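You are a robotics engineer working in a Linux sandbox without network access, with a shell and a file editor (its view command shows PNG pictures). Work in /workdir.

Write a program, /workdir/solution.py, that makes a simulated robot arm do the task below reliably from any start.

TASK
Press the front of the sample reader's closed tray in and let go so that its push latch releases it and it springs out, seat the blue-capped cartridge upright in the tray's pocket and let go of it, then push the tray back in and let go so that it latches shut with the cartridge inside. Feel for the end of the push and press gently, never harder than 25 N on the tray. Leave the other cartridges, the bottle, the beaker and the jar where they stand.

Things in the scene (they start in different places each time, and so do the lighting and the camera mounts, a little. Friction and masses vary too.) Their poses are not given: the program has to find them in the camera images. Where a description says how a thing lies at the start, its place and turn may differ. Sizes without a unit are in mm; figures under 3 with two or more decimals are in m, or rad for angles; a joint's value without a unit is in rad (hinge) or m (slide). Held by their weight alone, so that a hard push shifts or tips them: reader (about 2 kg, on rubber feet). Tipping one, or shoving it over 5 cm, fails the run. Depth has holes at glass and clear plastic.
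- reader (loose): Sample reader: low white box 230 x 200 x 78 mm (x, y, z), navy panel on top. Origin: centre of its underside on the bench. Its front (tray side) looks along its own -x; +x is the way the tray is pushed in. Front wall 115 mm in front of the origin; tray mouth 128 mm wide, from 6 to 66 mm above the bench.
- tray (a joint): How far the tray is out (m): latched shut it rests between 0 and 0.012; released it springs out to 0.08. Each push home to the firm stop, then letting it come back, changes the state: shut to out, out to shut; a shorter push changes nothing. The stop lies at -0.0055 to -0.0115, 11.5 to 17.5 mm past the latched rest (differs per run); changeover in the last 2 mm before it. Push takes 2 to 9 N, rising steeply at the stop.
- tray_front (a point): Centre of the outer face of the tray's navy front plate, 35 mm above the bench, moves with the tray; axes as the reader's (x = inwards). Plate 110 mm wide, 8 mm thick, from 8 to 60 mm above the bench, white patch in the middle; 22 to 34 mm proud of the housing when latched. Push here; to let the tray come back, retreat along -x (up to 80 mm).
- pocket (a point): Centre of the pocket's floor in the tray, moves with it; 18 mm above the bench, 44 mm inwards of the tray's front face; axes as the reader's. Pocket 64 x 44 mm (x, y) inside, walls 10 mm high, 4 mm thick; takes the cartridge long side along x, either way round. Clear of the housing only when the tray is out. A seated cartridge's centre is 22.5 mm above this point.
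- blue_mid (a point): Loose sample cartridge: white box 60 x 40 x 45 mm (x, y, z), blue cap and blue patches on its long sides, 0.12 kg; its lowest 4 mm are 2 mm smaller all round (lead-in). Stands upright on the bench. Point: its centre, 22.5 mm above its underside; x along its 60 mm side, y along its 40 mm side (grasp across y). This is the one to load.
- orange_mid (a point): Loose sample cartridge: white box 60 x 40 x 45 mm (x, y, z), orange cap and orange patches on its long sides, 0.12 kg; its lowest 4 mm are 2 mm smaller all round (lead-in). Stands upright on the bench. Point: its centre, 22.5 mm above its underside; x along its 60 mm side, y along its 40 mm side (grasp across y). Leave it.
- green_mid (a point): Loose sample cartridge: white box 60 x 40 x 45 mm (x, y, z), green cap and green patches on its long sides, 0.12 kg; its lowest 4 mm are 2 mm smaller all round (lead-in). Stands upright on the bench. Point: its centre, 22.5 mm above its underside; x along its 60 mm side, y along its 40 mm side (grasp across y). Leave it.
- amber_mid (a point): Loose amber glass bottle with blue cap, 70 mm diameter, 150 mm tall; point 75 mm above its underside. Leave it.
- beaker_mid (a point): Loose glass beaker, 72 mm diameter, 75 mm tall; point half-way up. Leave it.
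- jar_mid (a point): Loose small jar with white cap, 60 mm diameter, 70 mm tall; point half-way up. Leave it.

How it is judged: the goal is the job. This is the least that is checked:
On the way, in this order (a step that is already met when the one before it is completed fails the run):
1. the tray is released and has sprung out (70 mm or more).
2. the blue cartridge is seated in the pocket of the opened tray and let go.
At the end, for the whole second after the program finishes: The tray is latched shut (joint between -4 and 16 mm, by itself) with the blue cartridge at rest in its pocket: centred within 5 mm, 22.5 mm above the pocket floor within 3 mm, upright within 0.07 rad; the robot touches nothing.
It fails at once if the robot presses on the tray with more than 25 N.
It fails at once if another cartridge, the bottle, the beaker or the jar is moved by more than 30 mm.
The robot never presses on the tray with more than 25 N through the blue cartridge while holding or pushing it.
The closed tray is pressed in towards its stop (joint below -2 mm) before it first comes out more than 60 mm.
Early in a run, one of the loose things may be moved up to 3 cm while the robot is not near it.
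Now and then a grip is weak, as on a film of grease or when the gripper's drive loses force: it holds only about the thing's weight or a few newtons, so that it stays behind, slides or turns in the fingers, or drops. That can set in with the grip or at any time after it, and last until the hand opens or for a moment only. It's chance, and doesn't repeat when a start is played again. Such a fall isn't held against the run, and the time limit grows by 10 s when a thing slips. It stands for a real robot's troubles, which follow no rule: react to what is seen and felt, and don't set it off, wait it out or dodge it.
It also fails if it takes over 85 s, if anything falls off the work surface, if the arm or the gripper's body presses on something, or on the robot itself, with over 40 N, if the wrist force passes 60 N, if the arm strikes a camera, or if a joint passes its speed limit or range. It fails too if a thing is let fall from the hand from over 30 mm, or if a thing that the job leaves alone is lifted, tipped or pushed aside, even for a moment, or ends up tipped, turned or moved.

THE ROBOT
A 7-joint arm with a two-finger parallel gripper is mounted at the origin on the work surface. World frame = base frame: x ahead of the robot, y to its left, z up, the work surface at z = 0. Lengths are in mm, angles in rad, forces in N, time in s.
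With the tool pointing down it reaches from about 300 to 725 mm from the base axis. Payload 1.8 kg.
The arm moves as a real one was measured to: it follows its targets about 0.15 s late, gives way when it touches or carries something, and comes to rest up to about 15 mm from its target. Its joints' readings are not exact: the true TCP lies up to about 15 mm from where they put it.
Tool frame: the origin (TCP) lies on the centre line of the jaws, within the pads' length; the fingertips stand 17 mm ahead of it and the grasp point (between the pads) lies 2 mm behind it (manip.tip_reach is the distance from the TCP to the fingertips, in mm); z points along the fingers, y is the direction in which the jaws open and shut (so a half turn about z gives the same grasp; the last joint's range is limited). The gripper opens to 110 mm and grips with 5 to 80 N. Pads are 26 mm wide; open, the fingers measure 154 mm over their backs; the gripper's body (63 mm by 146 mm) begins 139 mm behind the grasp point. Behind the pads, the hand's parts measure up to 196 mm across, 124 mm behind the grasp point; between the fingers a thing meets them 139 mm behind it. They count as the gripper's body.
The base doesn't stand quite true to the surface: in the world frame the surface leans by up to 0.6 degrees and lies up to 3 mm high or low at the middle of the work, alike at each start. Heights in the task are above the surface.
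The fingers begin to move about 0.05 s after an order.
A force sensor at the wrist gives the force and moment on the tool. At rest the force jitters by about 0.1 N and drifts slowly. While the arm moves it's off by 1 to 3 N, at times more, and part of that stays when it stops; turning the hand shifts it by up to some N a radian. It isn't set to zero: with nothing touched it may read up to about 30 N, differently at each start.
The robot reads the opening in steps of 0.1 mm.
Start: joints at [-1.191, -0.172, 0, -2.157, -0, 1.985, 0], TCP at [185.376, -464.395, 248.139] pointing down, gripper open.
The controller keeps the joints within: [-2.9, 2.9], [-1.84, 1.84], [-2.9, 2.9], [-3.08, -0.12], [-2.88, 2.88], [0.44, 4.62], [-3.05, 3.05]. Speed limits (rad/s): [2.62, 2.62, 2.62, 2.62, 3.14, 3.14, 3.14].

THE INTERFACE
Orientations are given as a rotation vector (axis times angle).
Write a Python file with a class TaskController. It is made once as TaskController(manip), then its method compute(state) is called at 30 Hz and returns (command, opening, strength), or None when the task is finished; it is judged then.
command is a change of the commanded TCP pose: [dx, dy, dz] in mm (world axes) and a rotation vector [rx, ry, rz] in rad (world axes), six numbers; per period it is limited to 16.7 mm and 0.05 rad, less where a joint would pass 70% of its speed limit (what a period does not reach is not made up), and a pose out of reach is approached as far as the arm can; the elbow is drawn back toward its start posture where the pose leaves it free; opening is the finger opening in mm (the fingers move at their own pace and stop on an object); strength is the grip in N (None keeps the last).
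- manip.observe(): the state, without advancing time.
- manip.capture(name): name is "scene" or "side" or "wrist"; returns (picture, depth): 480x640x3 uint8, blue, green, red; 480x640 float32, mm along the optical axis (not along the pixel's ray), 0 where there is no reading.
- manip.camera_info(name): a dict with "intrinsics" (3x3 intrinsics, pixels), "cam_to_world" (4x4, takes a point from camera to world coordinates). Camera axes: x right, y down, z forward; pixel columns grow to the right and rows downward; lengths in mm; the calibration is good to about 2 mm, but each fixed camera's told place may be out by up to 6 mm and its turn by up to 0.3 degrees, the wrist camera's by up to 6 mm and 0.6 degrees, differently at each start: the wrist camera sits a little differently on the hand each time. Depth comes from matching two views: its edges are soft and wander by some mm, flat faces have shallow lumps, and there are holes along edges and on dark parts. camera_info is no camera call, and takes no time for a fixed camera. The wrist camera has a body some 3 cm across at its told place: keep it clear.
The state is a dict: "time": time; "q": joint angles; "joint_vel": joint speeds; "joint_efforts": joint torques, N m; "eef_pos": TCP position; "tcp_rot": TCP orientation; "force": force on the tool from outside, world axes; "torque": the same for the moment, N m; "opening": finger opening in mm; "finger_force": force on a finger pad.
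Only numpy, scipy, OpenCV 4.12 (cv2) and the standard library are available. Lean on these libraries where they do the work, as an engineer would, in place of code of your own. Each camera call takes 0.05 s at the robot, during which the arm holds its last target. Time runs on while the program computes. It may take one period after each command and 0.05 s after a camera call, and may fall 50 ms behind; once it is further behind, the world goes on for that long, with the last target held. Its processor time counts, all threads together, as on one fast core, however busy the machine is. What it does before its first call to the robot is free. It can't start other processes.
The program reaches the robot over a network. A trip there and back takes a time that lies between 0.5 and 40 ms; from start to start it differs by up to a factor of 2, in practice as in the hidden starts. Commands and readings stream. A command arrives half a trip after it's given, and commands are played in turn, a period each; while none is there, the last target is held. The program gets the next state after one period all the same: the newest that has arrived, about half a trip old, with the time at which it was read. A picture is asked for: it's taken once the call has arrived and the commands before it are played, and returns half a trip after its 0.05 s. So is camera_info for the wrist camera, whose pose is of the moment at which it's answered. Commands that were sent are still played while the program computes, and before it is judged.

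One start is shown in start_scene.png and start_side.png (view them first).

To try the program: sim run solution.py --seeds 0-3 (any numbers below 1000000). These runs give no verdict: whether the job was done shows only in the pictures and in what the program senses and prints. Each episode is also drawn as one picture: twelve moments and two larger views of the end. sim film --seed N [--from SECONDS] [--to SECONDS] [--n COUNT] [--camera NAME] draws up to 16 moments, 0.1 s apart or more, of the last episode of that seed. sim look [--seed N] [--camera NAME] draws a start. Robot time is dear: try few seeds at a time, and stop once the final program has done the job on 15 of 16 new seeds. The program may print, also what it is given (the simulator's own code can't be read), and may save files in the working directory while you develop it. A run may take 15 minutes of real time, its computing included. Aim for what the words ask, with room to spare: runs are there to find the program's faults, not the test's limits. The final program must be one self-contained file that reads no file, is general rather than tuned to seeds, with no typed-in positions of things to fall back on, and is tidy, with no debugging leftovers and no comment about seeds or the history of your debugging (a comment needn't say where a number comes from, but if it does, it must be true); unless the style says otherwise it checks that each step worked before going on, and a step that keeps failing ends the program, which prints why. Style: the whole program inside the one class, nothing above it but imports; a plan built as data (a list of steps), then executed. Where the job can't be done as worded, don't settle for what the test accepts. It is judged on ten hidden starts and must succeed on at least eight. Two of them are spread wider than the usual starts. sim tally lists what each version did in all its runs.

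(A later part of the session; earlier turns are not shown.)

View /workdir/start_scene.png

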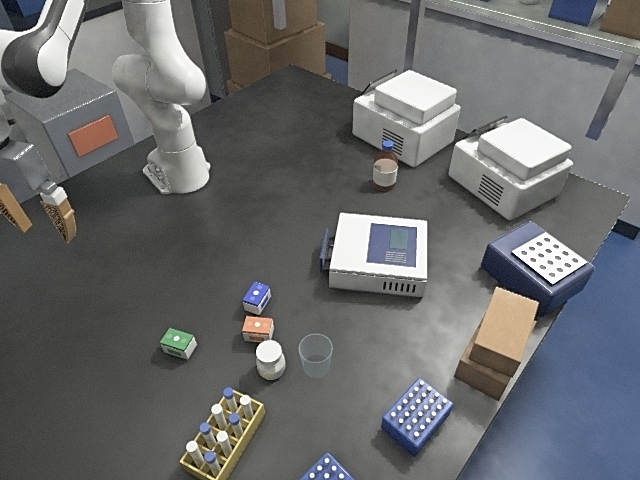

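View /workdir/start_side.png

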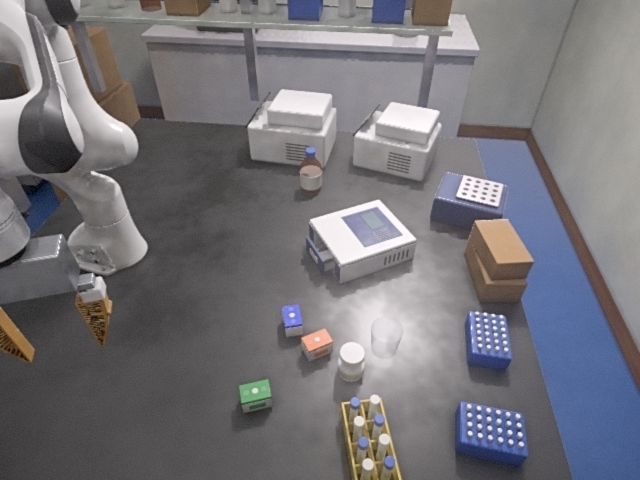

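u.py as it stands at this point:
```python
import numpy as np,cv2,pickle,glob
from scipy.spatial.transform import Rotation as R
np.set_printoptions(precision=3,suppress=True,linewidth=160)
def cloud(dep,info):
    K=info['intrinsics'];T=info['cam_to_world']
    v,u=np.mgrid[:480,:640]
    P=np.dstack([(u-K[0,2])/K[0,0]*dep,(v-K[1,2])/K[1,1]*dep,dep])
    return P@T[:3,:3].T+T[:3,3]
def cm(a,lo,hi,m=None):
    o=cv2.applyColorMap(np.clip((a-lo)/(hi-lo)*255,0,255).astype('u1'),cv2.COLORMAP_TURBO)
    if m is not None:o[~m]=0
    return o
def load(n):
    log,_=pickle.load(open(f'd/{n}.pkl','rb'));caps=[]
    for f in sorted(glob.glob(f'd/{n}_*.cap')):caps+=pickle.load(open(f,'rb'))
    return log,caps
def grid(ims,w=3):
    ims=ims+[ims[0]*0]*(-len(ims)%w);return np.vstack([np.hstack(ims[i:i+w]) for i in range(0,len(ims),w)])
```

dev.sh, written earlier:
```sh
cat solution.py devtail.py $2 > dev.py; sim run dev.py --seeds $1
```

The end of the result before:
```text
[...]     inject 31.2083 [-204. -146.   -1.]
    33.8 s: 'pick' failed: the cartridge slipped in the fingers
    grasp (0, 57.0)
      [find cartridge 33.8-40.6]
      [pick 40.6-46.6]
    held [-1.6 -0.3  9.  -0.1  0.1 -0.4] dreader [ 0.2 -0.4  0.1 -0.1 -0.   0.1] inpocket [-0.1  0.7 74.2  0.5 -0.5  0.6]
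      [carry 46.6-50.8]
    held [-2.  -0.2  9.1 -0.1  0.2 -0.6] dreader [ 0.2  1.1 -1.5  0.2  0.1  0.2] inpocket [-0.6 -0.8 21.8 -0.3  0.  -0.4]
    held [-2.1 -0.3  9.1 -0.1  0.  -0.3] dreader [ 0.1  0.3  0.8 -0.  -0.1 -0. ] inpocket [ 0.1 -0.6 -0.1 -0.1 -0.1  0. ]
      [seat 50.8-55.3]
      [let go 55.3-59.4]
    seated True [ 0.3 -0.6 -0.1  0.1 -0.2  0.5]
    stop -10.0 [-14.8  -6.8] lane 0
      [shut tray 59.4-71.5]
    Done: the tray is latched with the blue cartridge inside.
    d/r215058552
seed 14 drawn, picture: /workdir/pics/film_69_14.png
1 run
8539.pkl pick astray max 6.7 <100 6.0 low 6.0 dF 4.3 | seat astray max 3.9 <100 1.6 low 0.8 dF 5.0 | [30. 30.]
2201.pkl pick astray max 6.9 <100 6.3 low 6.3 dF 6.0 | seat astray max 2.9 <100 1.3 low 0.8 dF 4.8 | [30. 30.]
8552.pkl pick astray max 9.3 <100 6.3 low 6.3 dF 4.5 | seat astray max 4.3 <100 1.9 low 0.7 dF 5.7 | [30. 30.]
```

```bash
cd /workdir; rm -f d/r*; sim run solution.py --seeds 2000-2015 > fin.txt; grep -v "printed:" fin.txt | sed 's/peaks (.*): //' | cut -c1-140
```

```text
seed 2000: ran (71.5 s, 0.16 s of it while the program computed)
  {'wrist_N': 10.3, 'joint_speed': 0.55}
    10.4 s: 'open tray' failed: the wrist camera does not see the reader
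    31.8 s: 'pick' failed: the cartridge slipped in the fingers
    Done: the tray is latched with the blue cartridge inside.
seed 2001: ran (51.48 s, 0.11 s of it while the program computed)
  {'wrist_N': 9.39, 'joint_speed': 0.5}
    Done: the tray is latched with the blue cartridge inside.
seed 2002: ran (52.06 s)
  {'wrist_N': 10.11, 'joint_speed': 0.53}
    Done: the tray is latched with the blue cartridge inside.
seed 2003: ran (77.39 s, 0.05 s of it while the program computed)
  {'wrist_N': 9.46, 'joint_speed': 0.63}
    25.4 s: 'carry' failed: the cartridge is not in the fingers
    39.0 s: 'carry' failed: the cartridge is not in the fingers
    Done: the tray is latched with the blue cartridge inside.
seed 2004: ran (54.34 s)
  {'wrist_N': 9.39, 'joint_speed': 0.54}
    Done: the tray is latched with the blue cartridge inside.
seed 2005: ran (68.15 s, 0.11 s of it while the program computed)
  {'wrist_N': 9.75, 'joint_speed': 0.64}
    26.9 s: 'pick' failed: the cartridge slipped in the fingers
    Done: the tray is latched with the blue cartridge inside.
seed 2006: ran (50.93 s)
  {'wrist_N': 9.64, 'joint_speed': 0.53}
    Done: the tray is latched with the blue cartridge inside.
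seed 2007: ran (66.3 s, 0.05 s of it while the program computed)
  {'wrist_N': 9.51, 'joint_speed': 0.64}
    25.9 s: 'pick' failed: the cartridge slipped in the fingers
    Done: the tray is latched with the blue cartridge inside.
seed 2008: ran (53.05 s, 0.11 s of it while the program computed)
  {'wrist_N': 10.31, 'joint_speed': 0.58}
    Done: the tray is latched with the blue cartridge inside.
seed 2009: ran (50.53 s, 0.05 s of it while the program computed)
  {'wrist_N': 9.67, 'joint_speed': 0.61}
    Done: the tray is latched with the blue cartridge inside.
seed 2010: ran (51.72 s)
  {'wrist_N': 10.15, 'joint_speed': 0.53}
    Done: the tray is latched with the blue cartridge inside.
seed 2011: ran (51.38 s, 0.05 s of it while the program computed)
  {'wrist_N': 9.78, 'joint_speed': 0.62}
    Done: the tray is latched with the blue cartridge inside.
seed 2012: ran (52.09 s)
  {'wrist_N': 9.51, 'joint_speed': 0.61}
    Done: the tray is latched with the blue cartridge inside.
seed 2013: ran (49.2 s)
  {'wrist_N': 9.43, 'joint_speed': 0.48}
    Done: the tray is latched with the blue cartridge inside.
seed 2014: ran (52.53 s)
  {'wrist_N': 10.84, 'joint_speed': 0.52}
    Done: the tray is latched with the blue cartridge inside.
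seed 2015: ran (50.93 s, 0.21 s of it while the program computed)
  {'wrist_N': 9.74, 'joint_speed': 0.61}
    Done: the tray is latched with the blue cartridge inside.
seed 2000 drawn, picture: /workdir/pics/film_85_2000.png
seed 2001 drawn, picture: /workdir/pics/film_85_2001.png
seed 2002 drawn, picture: /workdir/pics/film_85_2002.png
seed 2003 drawn, picture: /workdir/pics/film_85_2003.png
seed 2004 drawn, picture: /workdir/pics/film_85_2004.png
seed 2005 drawn, picture: /workdir/pics/film_85_2005.png
seed 2006 drawn, picture: /workdir/pics/film_85_2006.png
seed 2007 drawn, picture: /workdir/pics/film_85_2007.png
seed 2008 drawn, picture: /workdir/pics/film_85_2008.png
seed 2009 drawn, picture: /workdir/pics/film_85_2009.png
seed 2010 drawn, picture: /workdir/pics/film_85_2010.png
seed 2011 drawn, picture: /workdir/pics/film_85_2011.png
seed 2012 drawn, picture: /workdir/pics/film_85_2012.png
seed 2013 drawn, picture: /workdir/pics/film_85_2013.png
seed 2014 drawn, picture: /workdir/pics/film_85_2014.png
seed 2015 drawn, picture: /workdir/pics/film_85_2015.png
16 run
```

```bash
cd /workdir; python3 -c "
from u import *
A=[];B=[]
for s in range(2000,2016):
    im=cv2.imread(f'pics/film_85_{s}.png');A.append(cv2.resize(im[675:,:600],(400,300)))
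    a,b=im[60:225,60:260],im[510:675,960:1160];B.append(cv2.resize(np.hstack([a,b]),None,fx=1.2,fy=1.2,interpolation=cv2.INTER_CUBIC))
cv2.imwrite('m.png',grid(A,4));cv2.imwrite('m2.png',grid(B,4))"; sim film --seed 2003 --from 23 --to 42 --n 16 --camera side; sim film --seed 2005 --from 23.5 --to 31 --n 12 --camera wrist;  sim film --seed 2000 --from 3 --to 10.5 --n 12 --camera wrist
```

View /workdir/m.png

View /workdir/m2.png

```text
picture: /workdir/pics/part_2_2003.png
picture: /workdir/pics/part_3_2005.png
picture: /workdir/pics/part_4_2000.png
```

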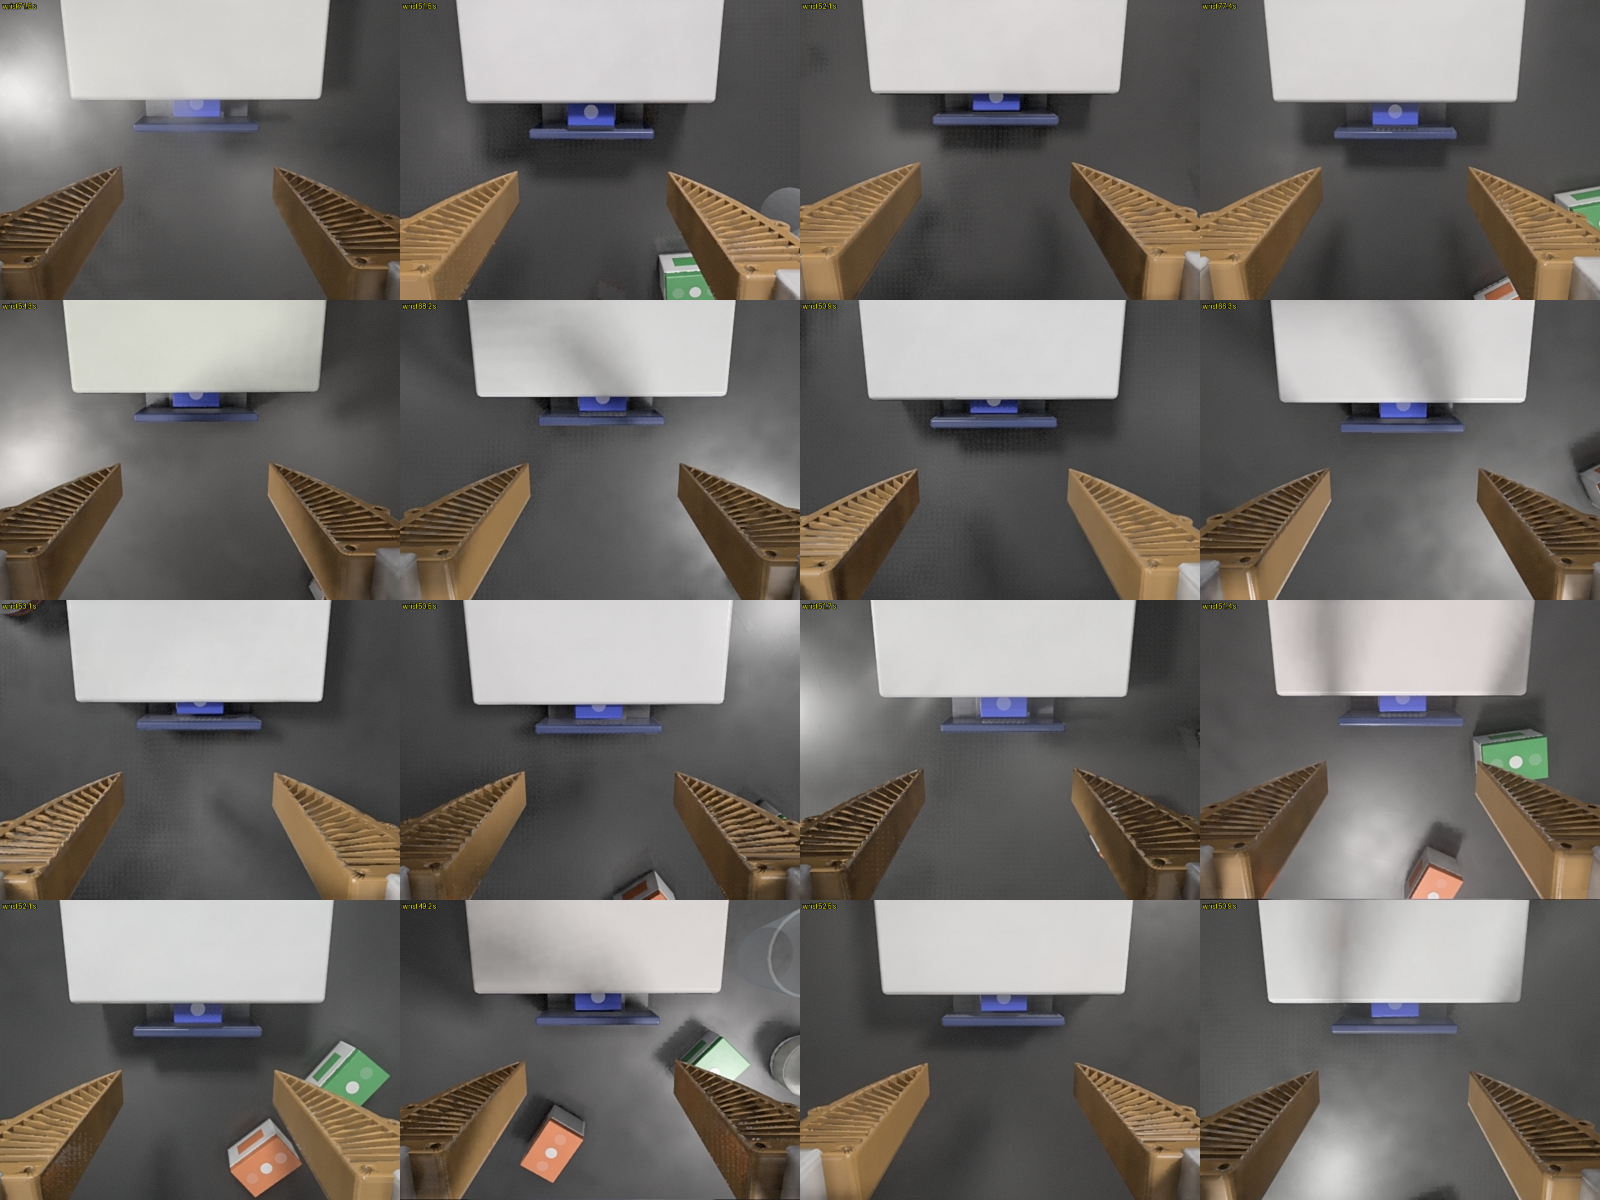

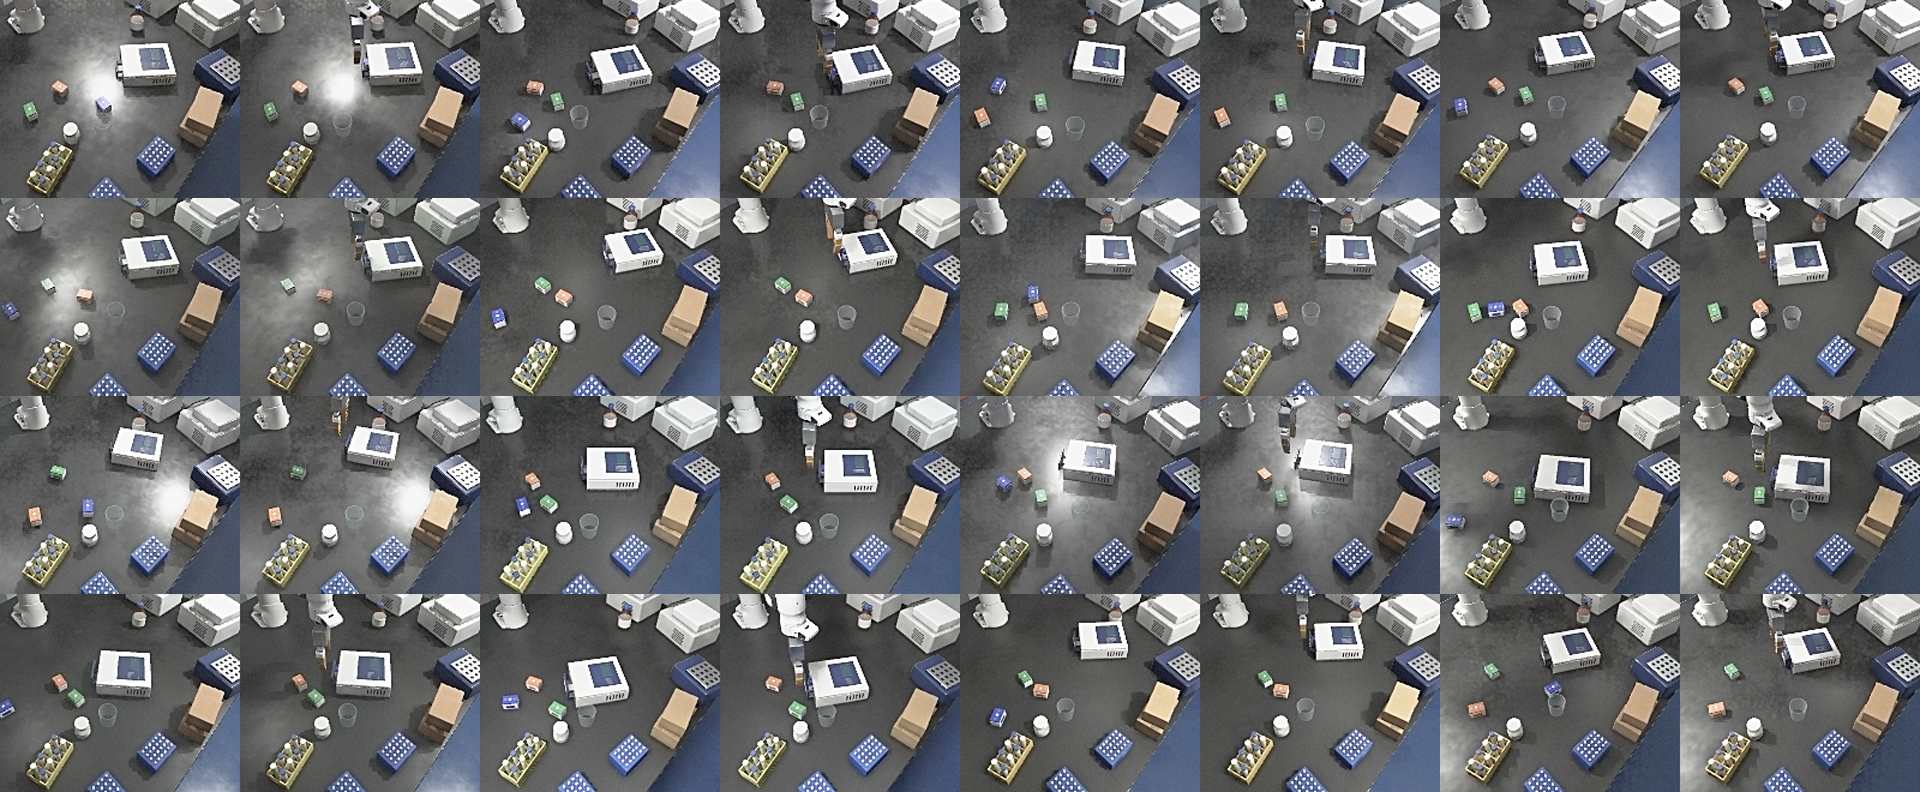

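View /workdir/pics/part_2_2003.png

View /workdir/pics/part_3_2005.png

View /workdir/pics/part_4_2000.png

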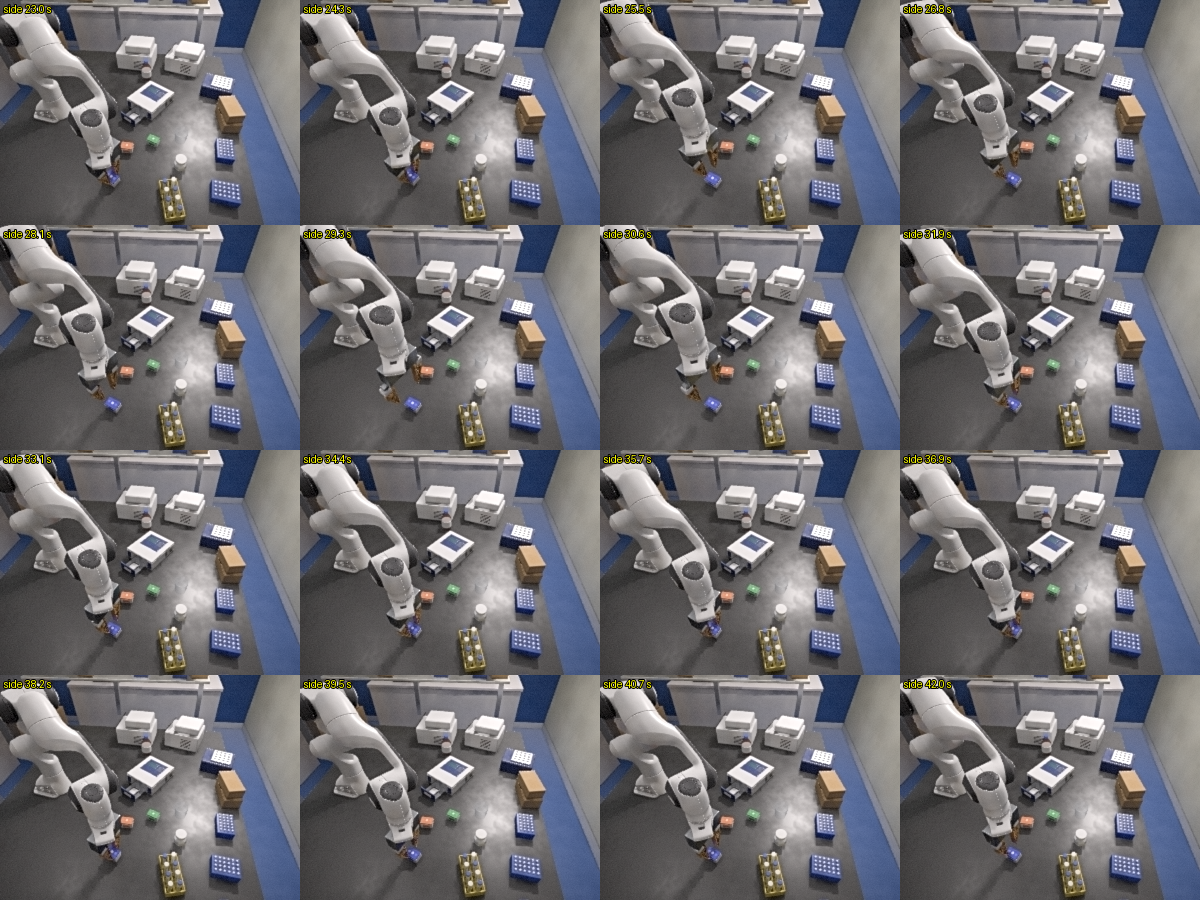

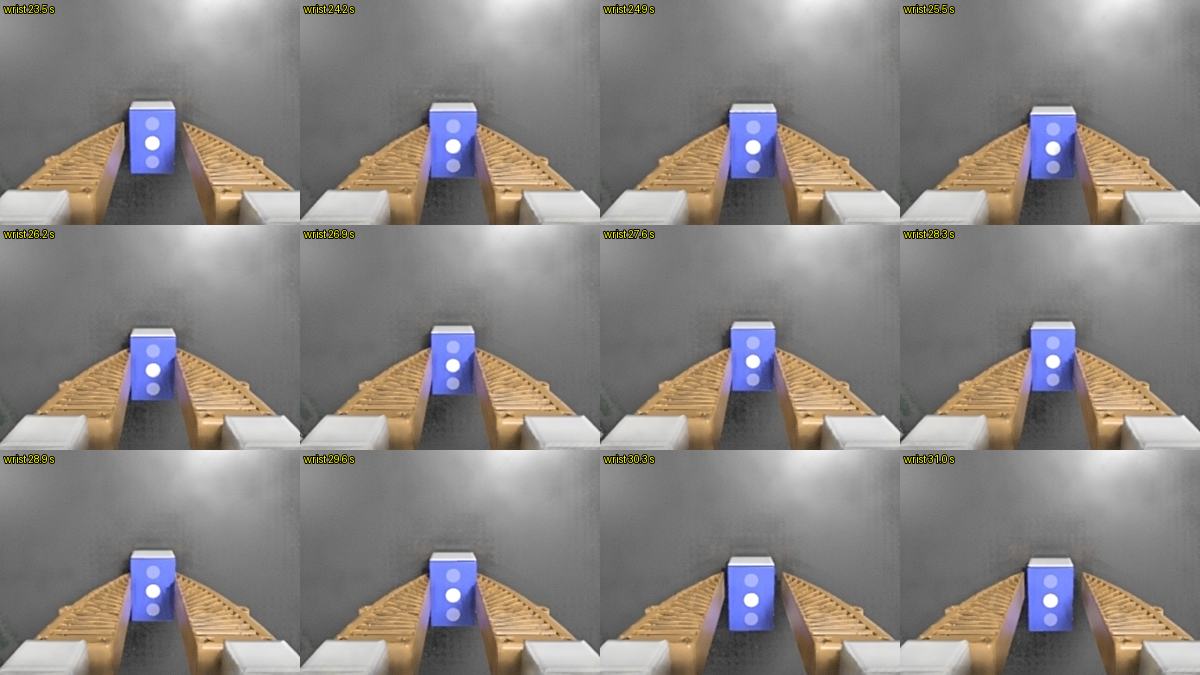

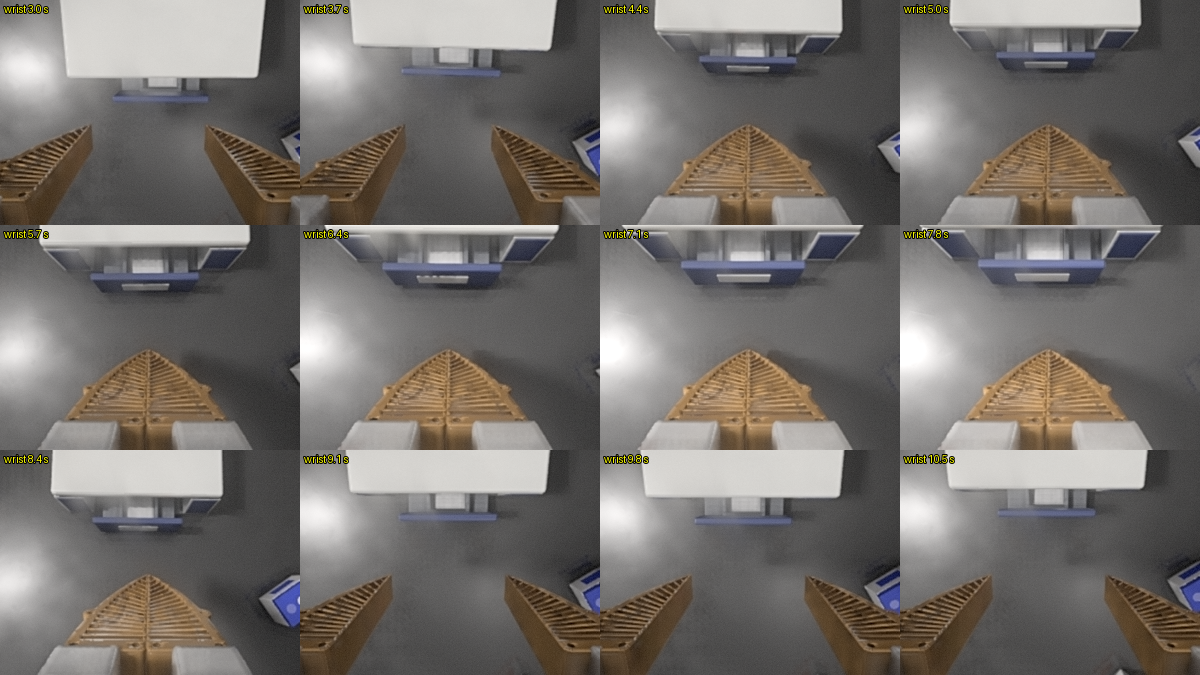

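```bash
cd /workdir; rm -rf d __pycache__ a?.py p2.py probe?.py dev.py devtail.py dev.sh inj.py sv.py ds.py pf.py tr.py fr.py lane.py off.py ed.py u.py o?.txt fin.txt m.png m2.png; ls; sim tally | tail -25; grep -nE "^[^ ]" solution.py; grep -niE "seed|debug|open\(" solution.py
```

```text
pics
solution.py
start_scene.png
start_side.png
versions 1-3: 5 runs
version 4, dev.py: 1 runs, on seeds 1; peak wrist force 1 N, highest fall 0 mm, largest shift of a thing to be left alone 0 mm
version 5, dev.py: 1 runs, on seeds 1; peak wrist force 3 N, highest fall 0 mm, largest shift of a thing to be left alone 0 mm
version 6, dev.py: 1 runs, on seeds 1; peak wrist force 12 N, highest fall 33 mm, largest shift of a thing to be left alone 0 mm
version 7, dev.py: 4 runs, on seeds 0-3; peak wrist force 10 N, highest fall 0 mm, largest shift of a thing to be left alone 0 mm
version 8, dev.py: 12 runs, on seeds 4-15; peak wrist force 10 N, highest fall 0 mm, largest shift of a thing to be left alone 19 mm
version 9, dev.py: 4 runs, on seeds 4,10-11,14; peak wrist force 25 N, highest fall 67 mm, largest shift of a thing to be left alone 0 mm
version 10, dev.py: 2 runs, on seeds 4,11; peak wrist force 10 N, highest fall 77 mm, largest shift of a thing to be left alone 0 mm
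version 11, dev.py: 32 runs, on seeds 100-131; peak wrist force 0 N, highest fall 0 mm, largest shift of a thing to be left alone 0 mm
version 12, dev.py: 4 runs, on seeds 101-102,116,130; peak wrist force 10 N, highest fall 0 mm, largest shift of a thing to be left alone 2 mm
version 13, dev.py: 2 runs, on seeds 100,130; peak wrist force 10 N, highest fall 0 mm, largest shift of a thing to be left alone 0 mm
version 14, dev.py: 1 runs, on seeds 14; peak wrist force 10 N, highest fall 0 mm, largest shift of a thing to be left alone 0 mm
version 15, solution.py as it stands: 16 runs, on seeds 2000-2015; peak wrist force 11 N, highest fall 8 mm, largest shift of a thing to be left alone 22 mm
1:from collections import deque
2:from types import SimpleNamespace
4:import cv2
5:import numpy as np
6:from scipy.optimize import least_squares
7:from scipy.spatial.transform import Rotation
10:class TaskController:
```

```bash
cd /workdir; cat > /tmp/df.py <<'E'
import cv2,numpy as np
B=[]
for s in range(2000,2016):
    im=cv2.imread(f'pics/film_85_{s}.png');a,b=im[0:225,0:300],im[450:675,900:1200]
    d=cv2.absdiff(a,b).max(2);o=a.copy();o[d>45]=(0,0,255)
    o=cv2.resize(o[50:210,60:220],None,fx=3,fy=3,interpolation=cv2.INTER_NEAREST);cv2.putText(o,str(s),(5,470),0,.8,(0,255,255),2);B.append(o)
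cv2.imwrite('/tmp/m.png',np.vstack([np.hstack(B[i:i+4]) for i in range(0,16,4)]))
E
python3 /tmp/df.py; sim tally --help
```

View /tmp/m.png

```text
usage: sim tally [-h] [program]

positional arguments:
  program

options:
  -h, --help  show this help message and exit
```

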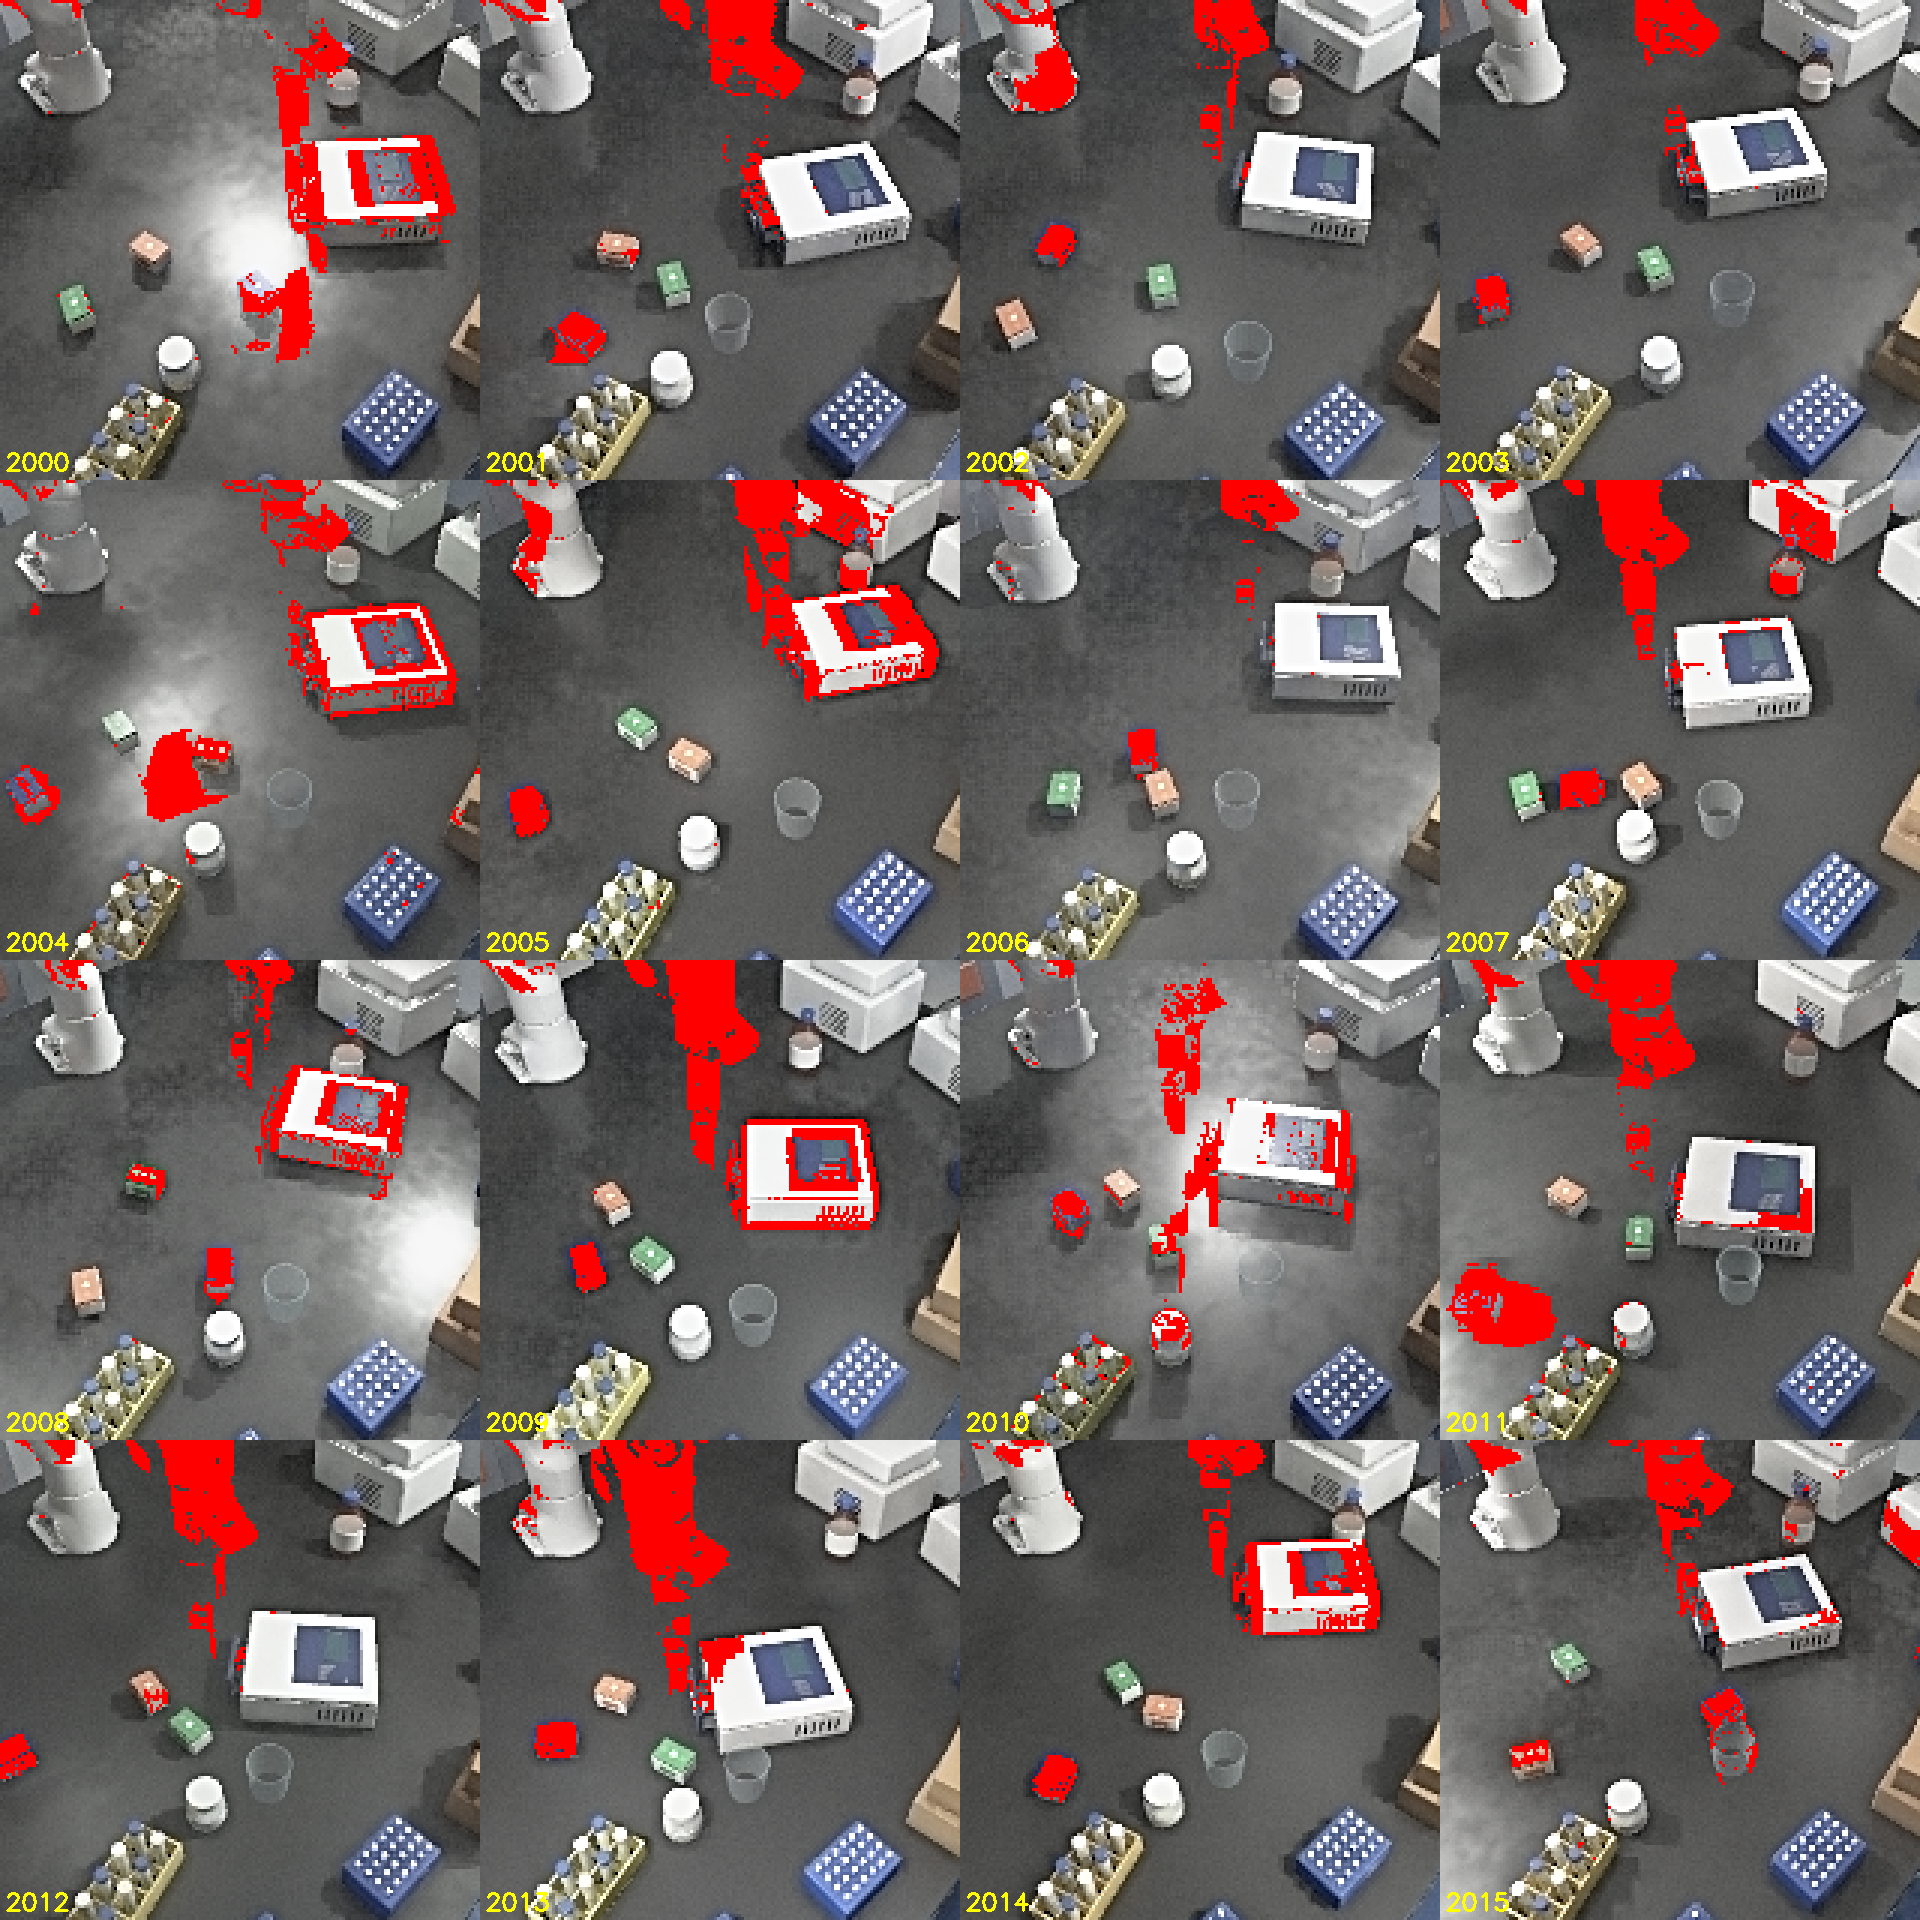

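```bash
cd /workdir; sim film --seed 2015 --from 16 --to 27 --n 16 --camera wrist; sim film --seed 6 --from 14 --to 25 --n 16 --camera wrist
```

```text
picture: /workdir/pics/part_5_2015.png
picture: /workdir/pics/part_6_6.png
```

View /workdir/pics/part_5_2015.png

View /workdir/pics/part_6_6.png

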